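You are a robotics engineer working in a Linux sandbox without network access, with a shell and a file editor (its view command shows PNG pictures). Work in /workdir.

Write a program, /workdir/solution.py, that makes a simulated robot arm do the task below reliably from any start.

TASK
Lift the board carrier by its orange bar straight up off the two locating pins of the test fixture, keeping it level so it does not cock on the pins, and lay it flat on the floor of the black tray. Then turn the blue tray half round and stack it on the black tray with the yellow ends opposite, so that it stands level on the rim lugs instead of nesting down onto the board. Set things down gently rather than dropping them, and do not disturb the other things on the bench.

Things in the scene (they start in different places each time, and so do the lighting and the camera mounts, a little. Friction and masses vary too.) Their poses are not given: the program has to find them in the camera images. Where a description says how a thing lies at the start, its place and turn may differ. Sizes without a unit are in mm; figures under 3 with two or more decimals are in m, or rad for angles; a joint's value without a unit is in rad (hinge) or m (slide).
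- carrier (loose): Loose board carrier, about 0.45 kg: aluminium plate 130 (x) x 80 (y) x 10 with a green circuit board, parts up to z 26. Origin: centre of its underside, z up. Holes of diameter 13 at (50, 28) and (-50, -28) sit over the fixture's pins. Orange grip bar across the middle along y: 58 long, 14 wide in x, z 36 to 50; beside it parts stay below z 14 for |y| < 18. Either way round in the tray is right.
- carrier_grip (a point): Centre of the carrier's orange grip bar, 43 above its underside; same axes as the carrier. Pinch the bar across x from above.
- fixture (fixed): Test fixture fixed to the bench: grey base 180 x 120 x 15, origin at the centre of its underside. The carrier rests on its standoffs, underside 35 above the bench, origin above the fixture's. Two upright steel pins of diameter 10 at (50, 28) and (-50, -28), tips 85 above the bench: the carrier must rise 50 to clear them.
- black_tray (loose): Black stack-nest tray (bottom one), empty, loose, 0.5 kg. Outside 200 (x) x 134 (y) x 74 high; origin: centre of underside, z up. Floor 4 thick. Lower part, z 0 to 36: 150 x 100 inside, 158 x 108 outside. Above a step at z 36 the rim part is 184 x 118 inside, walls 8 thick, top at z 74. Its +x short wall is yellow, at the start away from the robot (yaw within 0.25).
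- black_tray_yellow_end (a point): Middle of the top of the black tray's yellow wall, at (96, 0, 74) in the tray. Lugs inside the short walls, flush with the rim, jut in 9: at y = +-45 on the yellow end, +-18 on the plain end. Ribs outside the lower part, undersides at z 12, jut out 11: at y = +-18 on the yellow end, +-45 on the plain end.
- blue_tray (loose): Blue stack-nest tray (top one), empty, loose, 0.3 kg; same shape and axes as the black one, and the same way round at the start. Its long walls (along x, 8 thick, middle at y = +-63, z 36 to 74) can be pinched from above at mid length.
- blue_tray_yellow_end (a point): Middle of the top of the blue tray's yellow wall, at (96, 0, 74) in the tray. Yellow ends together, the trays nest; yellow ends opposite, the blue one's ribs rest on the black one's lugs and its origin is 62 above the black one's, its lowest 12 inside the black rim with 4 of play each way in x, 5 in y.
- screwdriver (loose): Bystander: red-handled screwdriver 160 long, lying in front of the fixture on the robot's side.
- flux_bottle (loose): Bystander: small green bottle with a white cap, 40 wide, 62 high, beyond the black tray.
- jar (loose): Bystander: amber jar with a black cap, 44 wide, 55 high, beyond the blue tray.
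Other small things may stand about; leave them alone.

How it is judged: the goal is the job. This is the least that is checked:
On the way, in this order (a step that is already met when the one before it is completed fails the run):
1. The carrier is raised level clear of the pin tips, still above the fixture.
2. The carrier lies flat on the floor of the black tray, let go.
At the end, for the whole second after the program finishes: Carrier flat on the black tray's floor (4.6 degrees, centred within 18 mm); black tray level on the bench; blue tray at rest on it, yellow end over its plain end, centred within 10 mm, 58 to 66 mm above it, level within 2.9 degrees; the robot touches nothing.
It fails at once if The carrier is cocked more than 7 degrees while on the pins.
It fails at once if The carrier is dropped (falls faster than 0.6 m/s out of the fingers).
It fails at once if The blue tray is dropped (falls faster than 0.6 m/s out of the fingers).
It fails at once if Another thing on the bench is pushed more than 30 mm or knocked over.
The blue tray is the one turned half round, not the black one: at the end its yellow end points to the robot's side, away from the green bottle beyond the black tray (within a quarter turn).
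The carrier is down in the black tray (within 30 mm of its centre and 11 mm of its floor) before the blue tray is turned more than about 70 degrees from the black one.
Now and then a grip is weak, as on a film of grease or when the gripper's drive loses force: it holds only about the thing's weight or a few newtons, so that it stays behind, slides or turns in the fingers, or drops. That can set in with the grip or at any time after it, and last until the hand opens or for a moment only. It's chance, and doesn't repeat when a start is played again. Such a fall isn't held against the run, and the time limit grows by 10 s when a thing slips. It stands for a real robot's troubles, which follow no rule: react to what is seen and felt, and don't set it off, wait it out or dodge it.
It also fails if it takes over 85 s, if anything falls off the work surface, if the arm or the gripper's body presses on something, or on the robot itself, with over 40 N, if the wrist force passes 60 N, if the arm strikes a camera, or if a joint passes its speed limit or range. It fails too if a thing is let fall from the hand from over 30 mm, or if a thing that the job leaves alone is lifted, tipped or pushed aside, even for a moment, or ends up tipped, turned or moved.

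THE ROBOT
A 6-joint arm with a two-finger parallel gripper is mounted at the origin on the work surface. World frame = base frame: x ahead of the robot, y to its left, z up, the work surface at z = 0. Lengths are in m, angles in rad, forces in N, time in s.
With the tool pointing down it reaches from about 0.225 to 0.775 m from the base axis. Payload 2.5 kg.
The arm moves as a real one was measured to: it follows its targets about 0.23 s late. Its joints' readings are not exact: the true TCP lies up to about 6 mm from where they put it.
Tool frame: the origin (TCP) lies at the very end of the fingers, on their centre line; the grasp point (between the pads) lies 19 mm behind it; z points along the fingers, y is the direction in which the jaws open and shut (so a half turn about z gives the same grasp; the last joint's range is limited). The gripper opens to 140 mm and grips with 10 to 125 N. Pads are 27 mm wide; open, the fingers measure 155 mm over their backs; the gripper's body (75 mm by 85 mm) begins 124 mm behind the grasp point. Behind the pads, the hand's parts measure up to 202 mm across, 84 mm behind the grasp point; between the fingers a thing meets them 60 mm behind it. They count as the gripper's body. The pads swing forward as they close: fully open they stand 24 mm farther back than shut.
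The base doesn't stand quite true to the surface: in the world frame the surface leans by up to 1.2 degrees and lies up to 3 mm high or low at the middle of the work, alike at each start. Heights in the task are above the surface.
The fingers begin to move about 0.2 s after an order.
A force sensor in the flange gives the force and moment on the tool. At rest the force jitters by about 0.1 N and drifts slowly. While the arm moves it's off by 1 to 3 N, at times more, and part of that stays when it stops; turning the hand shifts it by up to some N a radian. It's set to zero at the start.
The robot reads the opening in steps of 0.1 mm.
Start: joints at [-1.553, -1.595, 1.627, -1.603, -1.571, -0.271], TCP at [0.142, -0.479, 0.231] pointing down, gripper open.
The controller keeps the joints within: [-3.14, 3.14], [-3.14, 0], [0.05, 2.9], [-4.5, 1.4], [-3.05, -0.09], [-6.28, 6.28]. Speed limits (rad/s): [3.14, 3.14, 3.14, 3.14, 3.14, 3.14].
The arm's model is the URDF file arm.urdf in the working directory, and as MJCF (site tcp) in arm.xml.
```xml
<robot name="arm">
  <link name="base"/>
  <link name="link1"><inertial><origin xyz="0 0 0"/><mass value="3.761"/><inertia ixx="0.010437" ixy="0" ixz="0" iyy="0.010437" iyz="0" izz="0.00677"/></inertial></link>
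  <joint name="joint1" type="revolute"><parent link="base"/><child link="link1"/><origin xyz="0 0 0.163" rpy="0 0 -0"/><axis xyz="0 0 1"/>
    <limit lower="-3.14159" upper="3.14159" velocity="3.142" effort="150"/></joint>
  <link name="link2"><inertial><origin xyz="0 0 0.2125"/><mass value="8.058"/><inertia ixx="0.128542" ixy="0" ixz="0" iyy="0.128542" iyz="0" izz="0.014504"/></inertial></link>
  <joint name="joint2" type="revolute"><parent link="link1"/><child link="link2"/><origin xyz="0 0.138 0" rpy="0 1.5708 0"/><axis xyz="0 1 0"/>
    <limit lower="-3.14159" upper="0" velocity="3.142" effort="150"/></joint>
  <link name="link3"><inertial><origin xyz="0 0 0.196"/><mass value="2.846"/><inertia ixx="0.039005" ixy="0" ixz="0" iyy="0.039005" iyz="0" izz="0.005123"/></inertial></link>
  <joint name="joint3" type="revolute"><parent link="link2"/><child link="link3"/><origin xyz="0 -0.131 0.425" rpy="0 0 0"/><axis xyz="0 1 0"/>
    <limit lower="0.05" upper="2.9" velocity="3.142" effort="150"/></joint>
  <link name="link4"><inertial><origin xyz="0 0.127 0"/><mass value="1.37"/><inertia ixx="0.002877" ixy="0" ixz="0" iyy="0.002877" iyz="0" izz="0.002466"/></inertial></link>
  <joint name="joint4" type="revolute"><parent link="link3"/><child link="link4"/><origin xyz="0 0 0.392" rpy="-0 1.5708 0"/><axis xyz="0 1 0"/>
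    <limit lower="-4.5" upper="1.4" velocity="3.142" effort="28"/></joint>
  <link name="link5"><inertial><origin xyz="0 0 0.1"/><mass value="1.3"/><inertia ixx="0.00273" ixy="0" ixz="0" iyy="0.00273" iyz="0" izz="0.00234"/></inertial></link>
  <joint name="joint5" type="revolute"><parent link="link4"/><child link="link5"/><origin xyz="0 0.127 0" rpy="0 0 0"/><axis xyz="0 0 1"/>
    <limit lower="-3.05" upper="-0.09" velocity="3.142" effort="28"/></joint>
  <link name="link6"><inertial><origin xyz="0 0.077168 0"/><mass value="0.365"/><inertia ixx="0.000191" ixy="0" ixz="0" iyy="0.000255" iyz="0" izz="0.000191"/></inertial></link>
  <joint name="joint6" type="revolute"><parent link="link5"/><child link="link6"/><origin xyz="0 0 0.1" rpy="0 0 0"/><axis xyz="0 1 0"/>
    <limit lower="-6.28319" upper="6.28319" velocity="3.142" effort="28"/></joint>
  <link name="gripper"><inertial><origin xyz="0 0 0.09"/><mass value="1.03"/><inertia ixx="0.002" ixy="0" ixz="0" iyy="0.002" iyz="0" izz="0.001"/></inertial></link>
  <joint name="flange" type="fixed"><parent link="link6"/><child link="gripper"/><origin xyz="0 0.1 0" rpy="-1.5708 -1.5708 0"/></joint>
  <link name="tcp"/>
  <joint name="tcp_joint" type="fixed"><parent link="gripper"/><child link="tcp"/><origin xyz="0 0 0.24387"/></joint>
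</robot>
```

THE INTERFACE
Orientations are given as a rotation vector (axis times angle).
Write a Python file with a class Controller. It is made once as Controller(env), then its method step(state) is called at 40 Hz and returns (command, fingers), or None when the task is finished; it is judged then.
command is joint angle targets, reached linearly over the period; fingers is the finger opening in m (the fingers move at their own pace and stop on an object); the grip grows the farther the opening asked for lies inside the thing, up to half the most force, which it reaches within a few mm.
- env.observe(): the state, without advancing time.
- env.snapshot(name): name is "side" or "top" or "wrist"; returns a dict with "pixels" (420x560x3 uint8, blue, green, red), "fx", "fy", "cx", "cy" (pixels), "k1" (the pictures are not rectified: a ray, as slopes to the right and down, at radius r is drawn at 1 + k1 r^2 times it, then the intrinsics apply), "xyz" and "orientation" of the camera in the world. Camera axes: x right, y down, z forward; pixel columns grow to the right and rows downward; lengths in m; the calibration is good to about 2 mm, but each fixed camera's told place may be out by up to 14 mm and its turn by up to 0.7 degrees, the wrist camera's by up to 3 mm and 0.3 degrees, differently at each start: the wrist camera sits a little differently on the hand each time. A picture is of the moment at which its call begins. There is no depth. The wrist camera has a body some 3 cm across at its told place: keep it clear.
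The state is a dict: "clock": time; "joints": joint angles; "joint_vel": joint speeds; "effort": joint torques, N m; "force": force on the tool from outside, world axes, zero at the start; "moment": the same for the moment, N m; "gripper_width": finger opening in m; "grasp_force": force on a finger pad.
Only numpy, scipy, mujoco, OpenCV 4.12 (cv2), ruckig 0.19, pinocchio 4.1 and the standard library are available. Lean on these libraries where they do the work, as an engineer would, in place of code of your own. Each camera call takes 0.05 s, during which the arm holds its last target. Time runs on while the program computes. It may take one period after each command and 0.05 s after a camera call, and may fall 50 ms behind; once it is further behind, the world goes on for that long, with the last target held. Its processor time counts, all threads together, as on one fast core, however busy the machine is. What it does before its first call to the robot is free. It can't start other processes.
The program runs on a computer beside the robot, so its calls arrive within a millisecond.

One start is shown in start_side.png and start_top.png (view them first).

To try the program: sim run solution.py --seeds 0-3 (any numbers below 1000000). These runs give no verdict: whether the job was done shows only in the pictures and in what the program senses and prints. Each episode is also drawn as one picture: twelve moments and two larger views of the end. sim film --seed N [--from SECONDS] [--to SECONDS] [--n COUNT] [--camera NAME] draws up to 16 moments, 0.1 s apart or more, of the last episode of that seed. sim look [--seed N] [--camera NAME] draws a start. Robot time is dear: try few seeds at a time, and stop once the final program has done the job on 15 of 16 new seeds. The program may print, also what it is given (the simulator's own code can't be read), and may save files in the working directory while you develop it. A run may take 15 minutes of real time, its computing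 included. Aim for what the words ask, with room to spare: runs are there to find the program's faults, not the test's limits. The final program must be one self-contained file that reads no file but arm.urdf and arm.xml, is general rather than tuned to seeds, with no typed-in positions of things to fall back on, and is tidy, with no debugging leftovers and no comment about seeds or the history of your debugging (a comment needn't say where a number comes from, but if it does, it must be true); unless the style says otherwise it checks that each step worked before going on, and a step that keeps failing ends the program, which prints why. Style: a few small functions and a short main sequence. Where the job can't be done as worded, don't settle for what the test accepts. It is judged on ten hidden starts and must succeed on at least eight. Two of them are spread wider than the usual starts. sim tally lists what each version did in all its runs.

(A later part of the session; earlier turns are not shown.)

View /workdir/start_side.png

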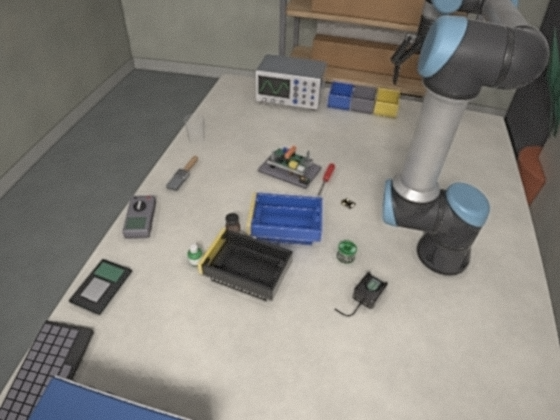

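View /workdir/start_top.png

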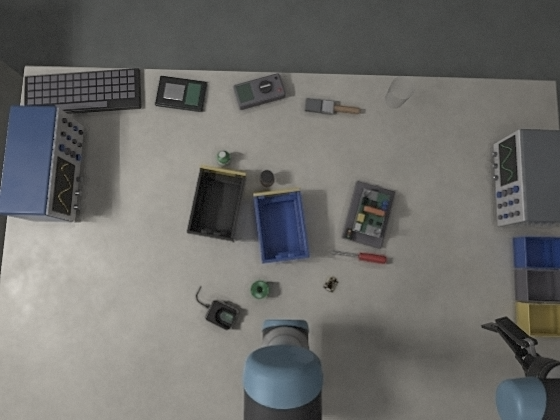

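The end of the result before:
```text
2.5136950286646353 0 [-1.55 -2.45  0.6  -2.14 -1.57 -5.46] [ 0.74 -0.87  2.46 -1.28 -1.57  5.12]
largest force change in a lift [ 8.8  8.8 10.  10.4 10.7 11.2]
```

```bash
cd /workdir; sim run solution.py --seeds 200-203
```

```text
seed 200: ran (45.36 s, 1.36 s of it while the program computed)
  peaks (forces smoothed over 0.04 s; joint_speed as a share of its limit): {'wrist_N': 12.0, 'joint_speed': 0.73}
  printed:
    Done: the carrier lies in the black tray and the blue tray stands on it
seed 201: ran (45.57 s, 1.17 s of it while the program computed)
  peaks (forces smoothed over 0.04 s; joint_speed as a share of its limit): {'wrist_N': 13.64, 'joint_speed': 0.73}
  printed:
    Done: the carrier lies in the black tray and the blue tray stands on it
seed 202: ran (45.82 s, 1.27 s of it while the program computed)
  peaks (forces smoothed over 0.04 s; joint_speed as a share of its limit): {'wrist_N': 10.6, 'joint_speed': 0.68}
  printed:
    Done: the carrier lies in the black tray and the blue tray stands on it
seed 203: ran (45.09 s, 1.32 s of it while the program computed)
  peaks (forces smoothed over 0.04 s; joint_speed as a share of its limit): {'wrist_N': 8.5, 'joint_speed': 0.73}
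  printed:
    Done: the carrier lies in the black tray and the blue tray stands on it
seed 200 drawn, picture: /workdir/pics/film_31_200.png
seed 201 drawn, picture: /workdir/pics/film_31_201.png
seed 202 drawn, picture: /workdir/pics/film_31_202.png
seed 203 drawn, picture: /workdir/pics/film_31_203.png
4 run
```

```bash
cd /workdir; cat > ends.py <<'E'
import sys,glob,cv2,numpy as np,os
rows=[]
for s in sys.argv[1:]:
    im=cv2.imread(max(glob.glob(f'pics/film_*_{s}.png'),key=os.path.getmtime))
    c=lambda r,k:cv2.resize(im[225*r+40:225*r+200,300*k+40:300*k+254],(480,360),interpolation=cv2.INTER_CUBIC)
    row=np.hstack([c(0,0),c(1,3),c(2,3),cv2.resize(im[675:1125,:600],(480,360),interpolation=cv2.INTER_AREA)]);cv2.putText(row,s,(5,25),0,.8,(0,0,255),2);rows.append(row)
cv2.imwrite('m.png',np.vstack(rows))
E
python3 ends.py 200 201 202 203; sim film --seed 201 --from 12 --to 23 --n 16 --camera wrist
```

View /workdir/m.png

```text
picture: /workdir/pics/part_1_201.png
```

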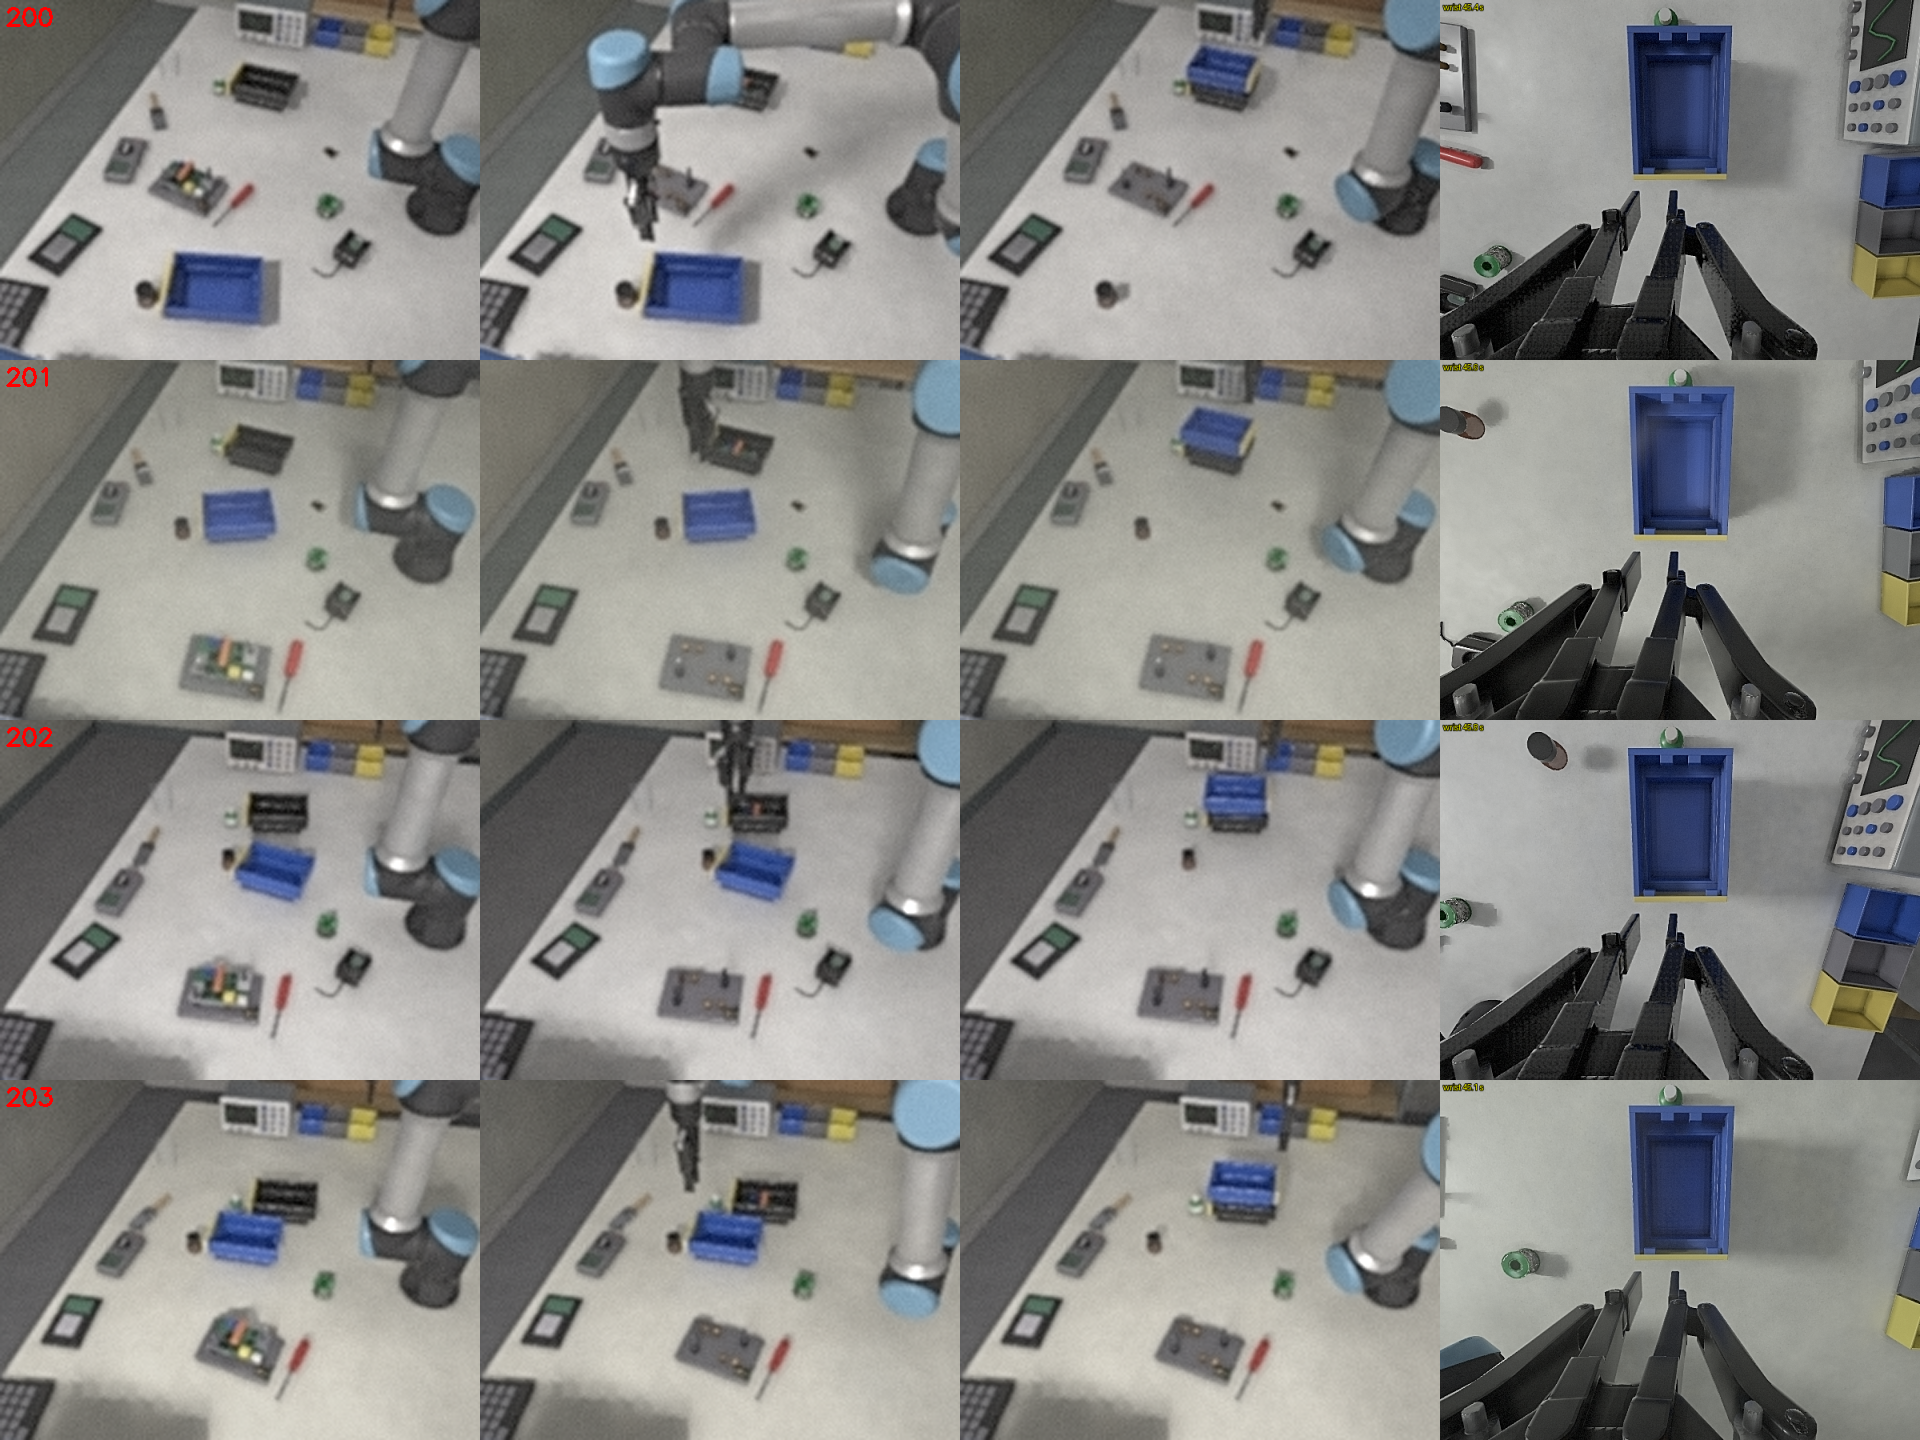

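View /workdir/pics/part_1_201.png

```bash
cd /workdir; sim run solution.py --seeds 204-207 | grep -v drawn; python3 ends.py 204 205 206 207
```

View /workdir/m.png

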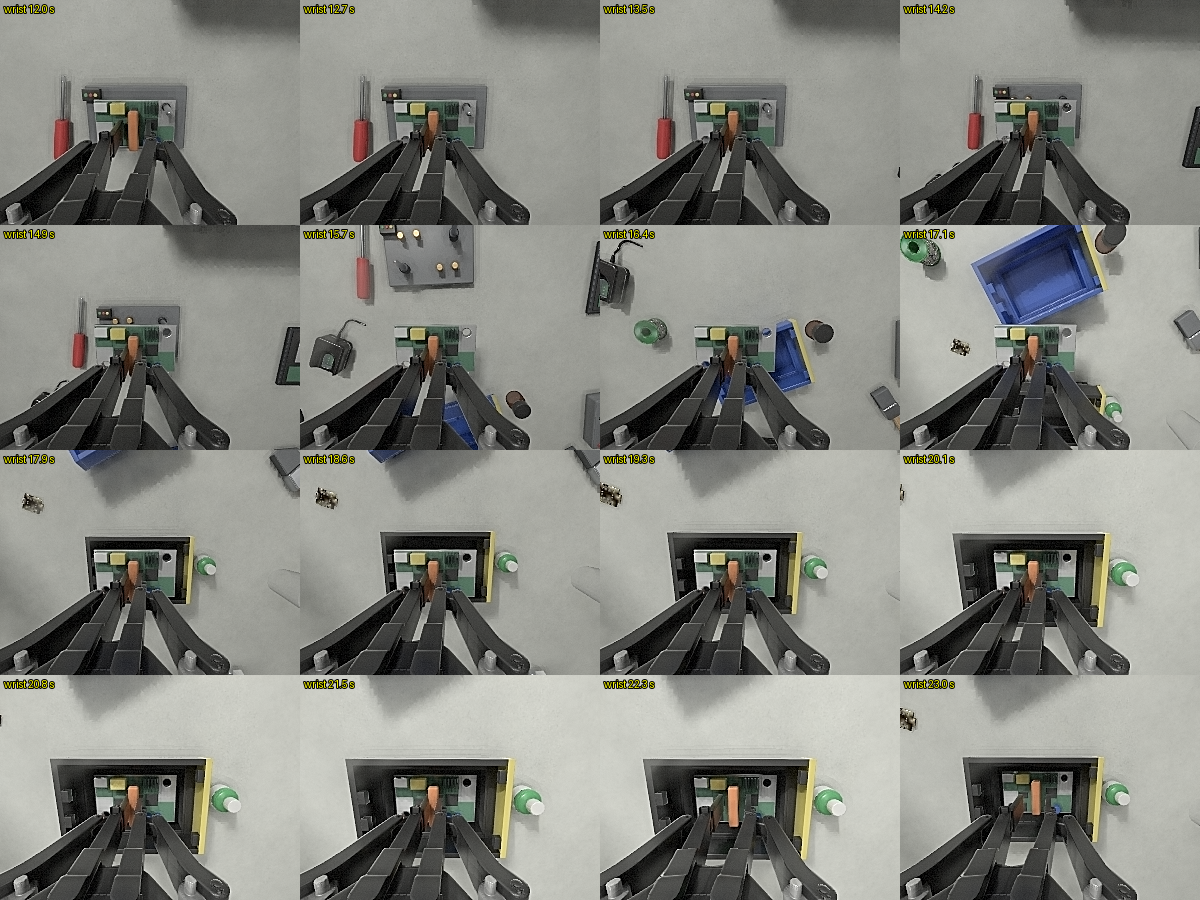

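```text
seed 204: ran (44.3 s, 1.18 s of it while the program computed)
  peaks (forces smoothed over 0.04 s; joint_speed as a share of its limit): {'wrist_N': 12.39, 'joint_speed': 0.73}
  printed:
    Done: the carrier lies in the black tray and the blue tray stands on it
seed 205: ran (53.47 s, 1.17 s of it while the program computed)
  peaks (forces smoothed over 0.04 s; joint_speed as a share of its limit): {'wrist_N': 12.21, 'joint_speed': 0.72}
  printed:
    blue tray: it slipped or stuck while being lifted
    Done: the carrier lies in the black tray and the blue tray stands on it
seed 206: ran (44.44 s, 1.29 s of it while the program computed)
  peaks (forces smoothed over 0.04 s; joint_speed as a share of its limit): {'wrist_N': 10.14, 'joint_speed': 0.72}
  printed:
    Done: the carrier lies in the black tray and the blue tray stands on it
seed 207: ran (46.53 s, 1.18 s of it while the program computed)
  peaks (forces smoothed over 0.04 s; joint_speed as a share of its limit): {'wrist_N': 11.52, 'joint_speed': 0.73}
  printed:
    Done: the carrier lies in the black tray and the blue tray stands on it
4 run
```

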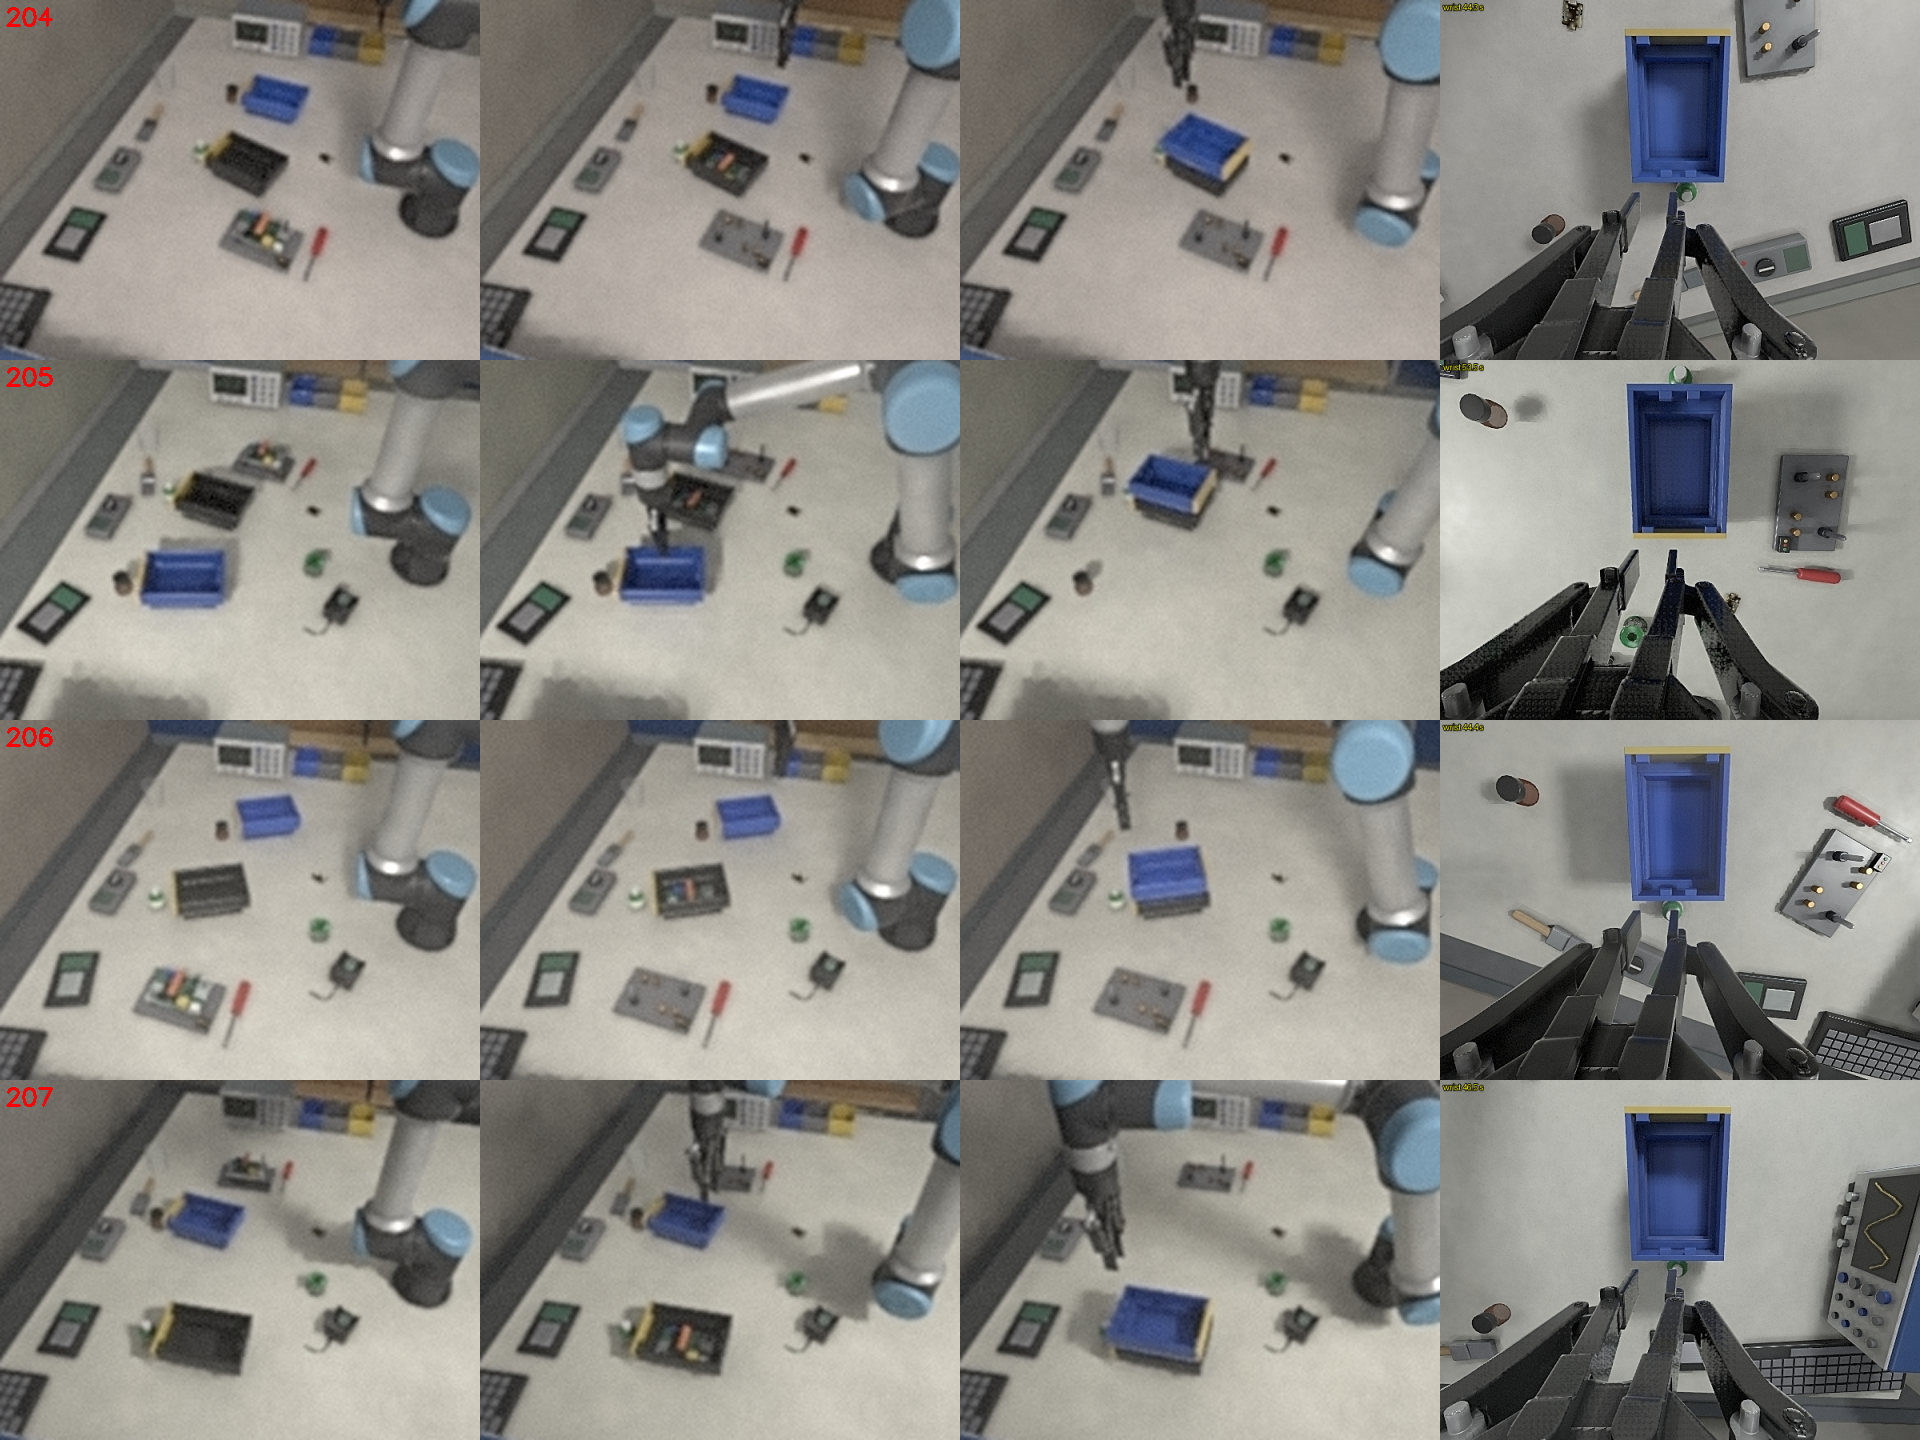

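```bash
cd /workdir; sim tally solution.py; sim run solution.py --seeds 208-211 | grep -v drawn; python3 ends.py 208 209 210 211
```

View /workdir/m.png

```text
versions 1-5: 13 runs
version 6, dev.py: 1 runs, on seeds 7; peak wrist force 8 N, highest fall 95 mm, largest shift of a thing to be left alone 0 mm
version 7, dev.py: 1 runs, on seeds 7; peak wrist force 7 N, highest fall 21 mm, largest shift of a thing to be left alone 0 mm
version 8, dev.py: 1 runs, on seeds 3; peak wrist force 8 N, highest fall 2 mm, largest shift of a thing to be left alone 0 mm
version 9, dev.py: 1 runs, on seeds 3; peak wrist force 12 N, highest fall 17 mm, largest shift of a thing to be left alone 0 mm
version 10, dev.py: 4 runs, on seeds 119,122,125,154; peak wrist force 16 N, highest fall 0 mm, largest shift of a thing to be left alone 0 mm
version 11, dev.py: 1 runs, on seeds 5; peak wrist force 11 N, highest fall 21 mm, largest shift of a thing to be left alone 0 mm
version 12, dev.py: 1 runs, on seeds 5; peak wrist force 5 N, highest fall 16 mm, largest shift of a thing to be left alone 0 mm
version 13, dev.py: 1 runs, on seeds 4; peak wrist force 12 N, highest fall 50 mm, largest shift of a thing to be left alone 0 mm
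version 14, dev.py: 1 runs, on seeds 4; peak wrist force 10 N, highest fall 0 mm, largest shift of a thing to be left alone 0 mm
version 15, dev.py: 1 runs, on seeds 5; peak wrist force 14 N, highest fall 8 mm, largest shift of a thing to be left alone 0 mm
version 16, dev.py: 1 runs, on seeds 1; peak wrist force 19 N, highest fall 0 mm, largest shift of a thing to be left alone 0 mm
version 17, solution.py as it stands: 8 runs, on seeds 200-207; peak wrist force 14 N, highest fall 0 mm, largest shift of a thing to be left alone 0 mm
seed 208: ran (45.4 s, 1.25 s of it while the program computed)
  peaks (forces smoothed over 0.04 s; joint_speed as a share of its limit): {'wrist_N': 14.43, 'joint_speed': 0.72}
  printed:
    Done: the carrier lies in the black tray and the blue tray stands on it
seed 209: ran (54.0 s, 1.25 s of it while the program computed)
  peaks (forces smoothed over 0.04 s; joint_speed as a share of its limit): {'wrist_N': 8.58, 'joint_speed': 0.65}
  printed:
    blue tray: the fingers got no firm grip
    Done: the carrier lies in the black tray and the blue tray stands on it
seed 210: stopped at 7.50 s: the program stopped with an error, or used up its computing time (7.5 s, 1.12 s of it while the program computed)
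  peaks (forces smoothed over 0.04 s; joint_speed as a share of its limit): {'wrist_N': 1.69, 'joint_speed': 0.72}
  printed:
    Traceback (most recent call last):
      File "/workdir/solution.py", line 623, in step
        next(self.job)
        ~~~~^^^^^^^^^^
      File "/workdir/solution.py", line 610, in job
        black = yield from load_carrier(arm, carrier, black, blue)
                ^^^^^^^^^^^^^^^^^^^^^^^^^^^^^^^^^^^^^^^^^^^^^^^^^^
      File "/workdir/solution.py", line 583, in load_carrier
        carrier = yield from find(arm, CARRIER, carrier, yaw_of(nearest_turn(carrier @ CARRIER.grip, untwisted)))
                  ^^^^^^^^^^^^^^^^^^^^^^^^^^^^^^^^^^^^^^^^^^^^^^^^^^^^^^^^^^^^^^^^^^^^^^^^^^^^^^^^^^^^^^^^^^^^^^^
      File "/workdir/solution.py", line 414, in find
        found = yield from look(arm, thing, guess, yaw)
                ^^^^^^^^^^^^^^^^^^^^^^^^^^^^^^^^^^^^^^^
      File "/workdir/solution.py", line 404, in look
        views.append((yield from view_from_aside(arm, guess, yaw)))
                      ^^^^^^^^^^^^^^^^^^^^^^^^^^^^^^^^^^^^^^^^^^^
      File "/workdir/solution.py", line 383, in view_from_aside
        return (yield from view_from(arm, point, yaw_of(nearest_turn(carrier @ CARRIER.grip, yaw))))
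                ^^^^^^^^^^^^^^^^^^^^^^^^^^^^^^^^^^^^^^^^^^^^^^^^^^^^^^^^^^^^^^^^^^^^^^^^^^^^^^^^^^^
      File "/workdir/solution.py", line 374, in view_from
        yield from arm.move(hand, FREE)
      File "/workdir/solution.py", line 309, in move
        ruckig.Ruckig(6).calculate(plan, path)
        ~~~~~~~~~~~~~~~~~~~~~~~~~~^^^^^^^^^^^^
    ruckig.RuckigError: 
    [ruckig] error in step 1, dof: 1 input: 
    inp.synchronization = Synchronization.Phase
    inp.current_position = [0.5171964836909574, 0.2075677565470442, 0.2107487921771386, -1.089976280204184e-51, -4.883960989061693e-52, 1.570796326794893]
    inp.current_velocity = [0, 0, 0, 0, 0, 0]
    inp.current_acceleration = [0, 0, 0, 0, 0, 0]
    inp.target_position = [0.4071964836909573, 0.2315677565470443, 0.2107487921771387, 0, 0, 1.570796326794896]
    inp.target_velocity = [0, 0, 0, 0, 0, 0]
    inp.target_acceleration = [0, 0, 0, 0, 0, 0]
    inp.max_velocity = [0.45, 0.45, 0.45, 2, 2, 2]
    inp.max_acceleration = [1.2, 1.2, 1.2, 5, 5, 5]
    inp.max_jerk = [12, 12, 12, 50, 50, 50]
    inp.max_position = [inf, inf, inf, inf, inf, inf]
    inp.min_position = [-inf, -inf, -inf, -inf, -inf, -inf]
seed 211: ran (45.71 s, 1.26 s of it while the program computed)
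  peaks (forces smoothed over 0.04 s; joint_speed as a share of its limit): {'wrist_N': 9.25, 'joint_speed': 0.73}
  printed:
    Done: the carrier lies in the black tray and the blue tray stands on it
4 run
```

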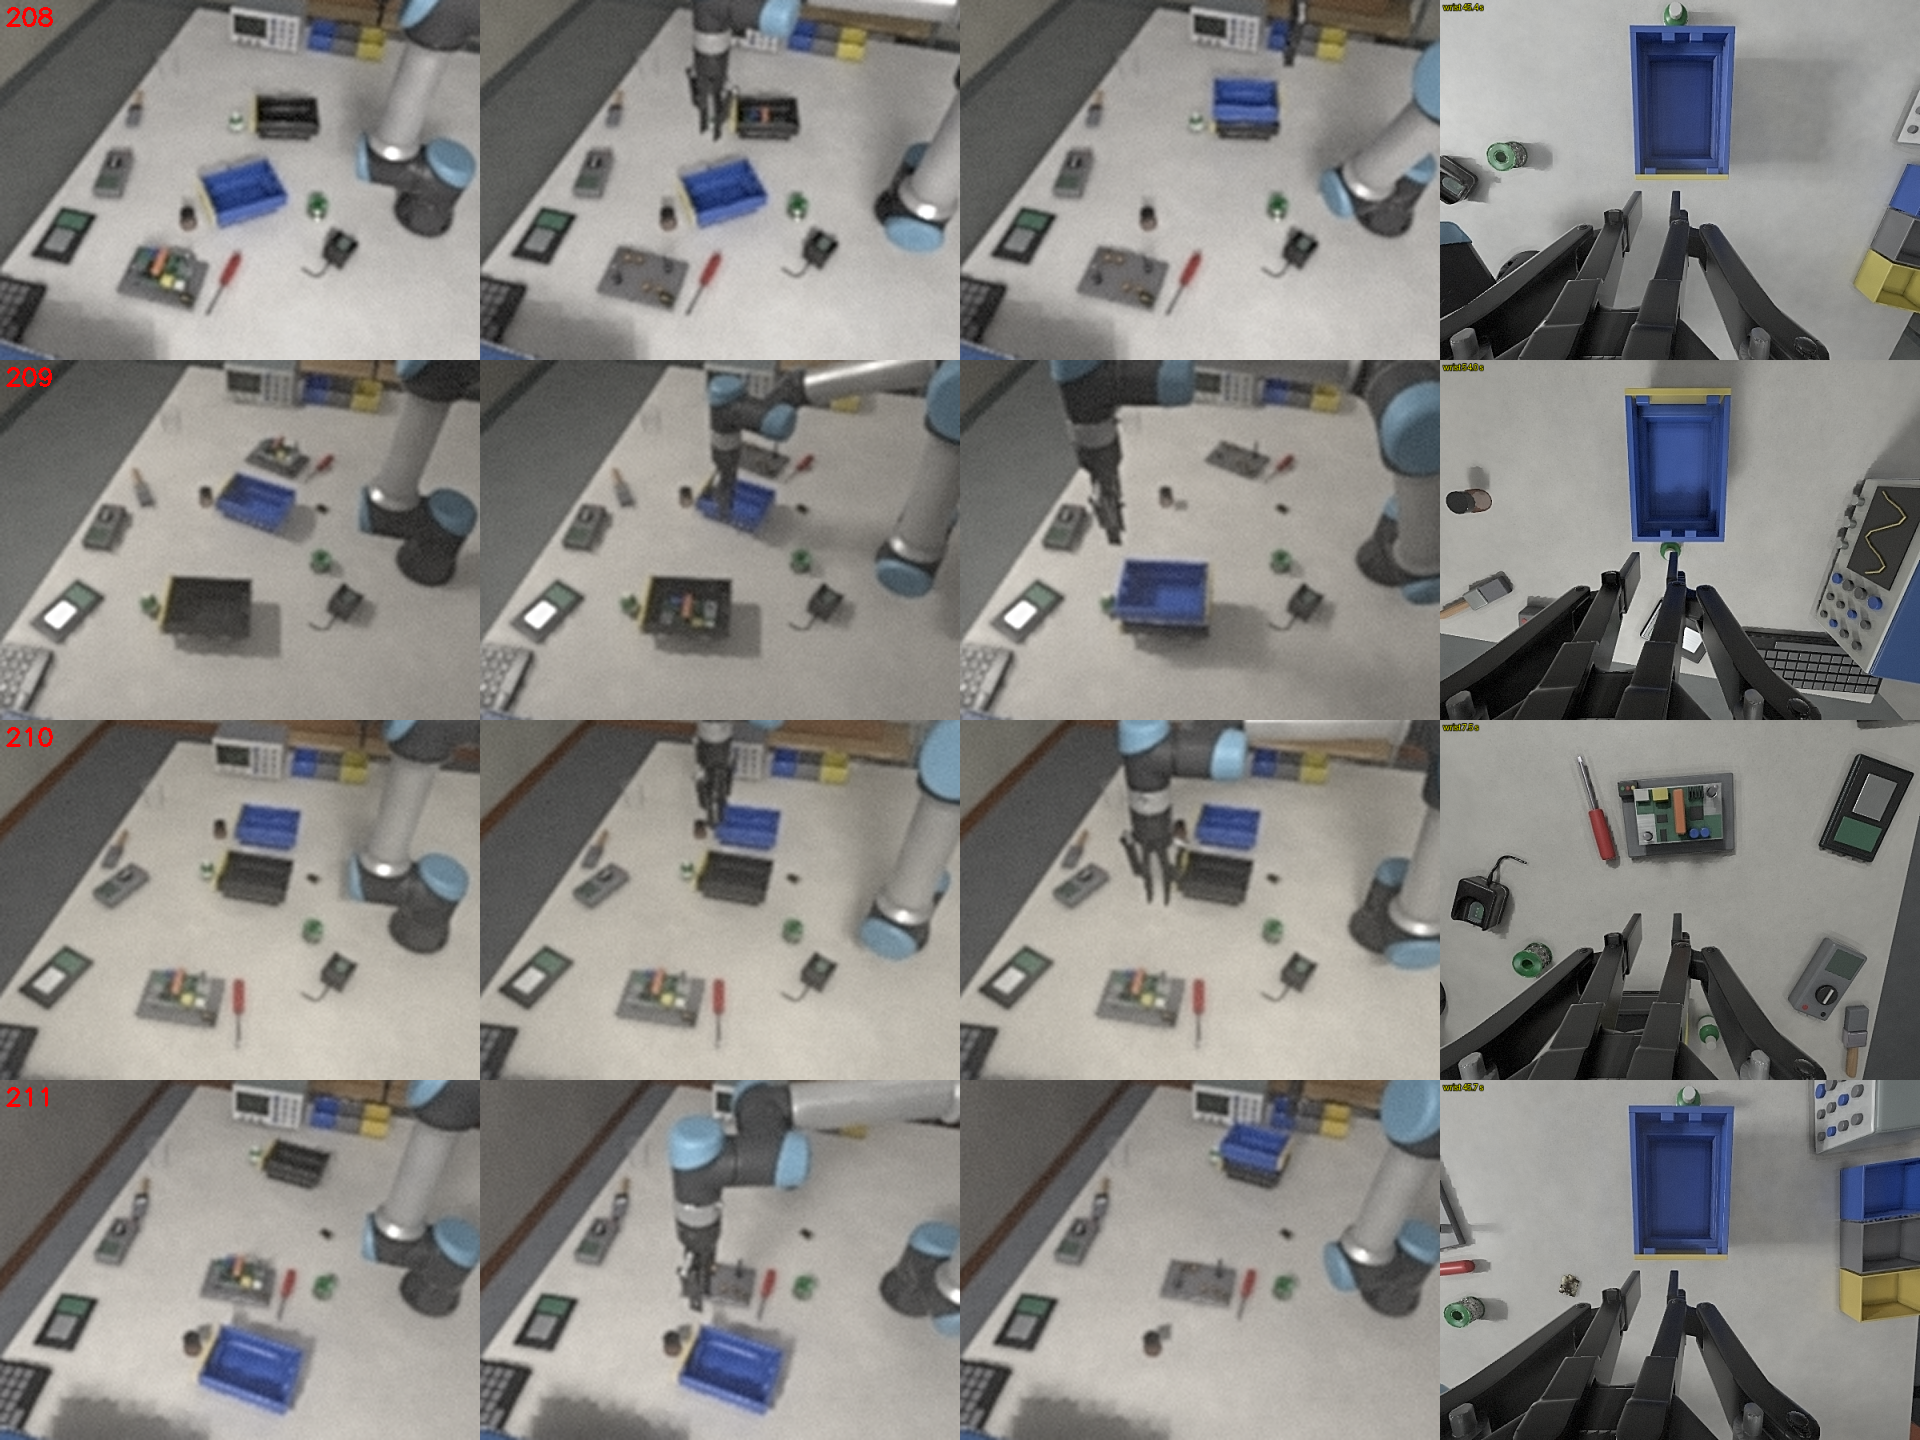

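```bash
cd /workdir; cat > t18.py <<'E'
import numpy as np, ruckig, solution as S
def plan(a,b,pace,jerk):
    v,acc,spin=pace;p,t=ruckig.InputParameter(6),ruckig.Trajectory(6)
    p.current_position,p.target_position=a,b;p.max_velocity=[v]*3+[spin]*3;p.max_acceleration=[acc]*3+[2.5*spin]*3
    if jerk: p.max_jerk=[10*x for x in p.max_acceleration]
    p.synchronization=ruckig.Synchronization.Phase
    r=ruckig.Ruckig(6).calculate(p,t);assert r==ruckig.Result.Working,r;return t
a=[0.5171964836909574,0.2075677565470442,0.2107487921771386,-1.089976280204184e-51,-4.883960989061693e-52,1.570796326794893]
b=[0.4071964836909573,0.2315677565470443,0.2107487921771387,0,0,1.570796326794896]
for jerk in (1,0):
    rng=np.random.default_rng(0);bad=bent=0;N=60000
    for k in range(N):
        A=rng.uniform(-.7,.7,6)*[1,1,.3,0,0,6]+rng.normal(0,1,6)*10.**rng.integers(-60,-14,6)
        d=rng.integers(-40,41,6)*[.004,.004,.001,.001,.001,np.radians(6)]*(rng.random(6)<.6) if k%2 else rng.normal(0,1,6)*10.**rng.integers(-12,0,6)
        B=A+d+rng.integers(-3,4,6)*1e-16
        if k==0: A,B=np.array(a),np.array(b)
        try:
            t=plan(A,B,[S.FREE,S.LADEN,S.HOIST,S.CAREFUL,S.CREEP][k%5],jerk)
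            assert abs(np.array(t.at_time(t.duration+.02)[0])-B).max()<1e-7
            m=np.array(t.at_time(t.duration*.3)[0])-A;D=B-A;bent+=np.linalg.norm(m-D*(m@D)/(D@D+1e-30))>2e-4
        except Exception as e: bad+=1
    print('jerk-limited' if jerk else 'acceleration-limited','errors',bad,'not straight',bent,'of',N)
E
python3 t18.py
```

```text
jerk-limited errors 98 not straight 1580 of 60000
acceleration-limited errors 0 not straight 1615 of 60000
```

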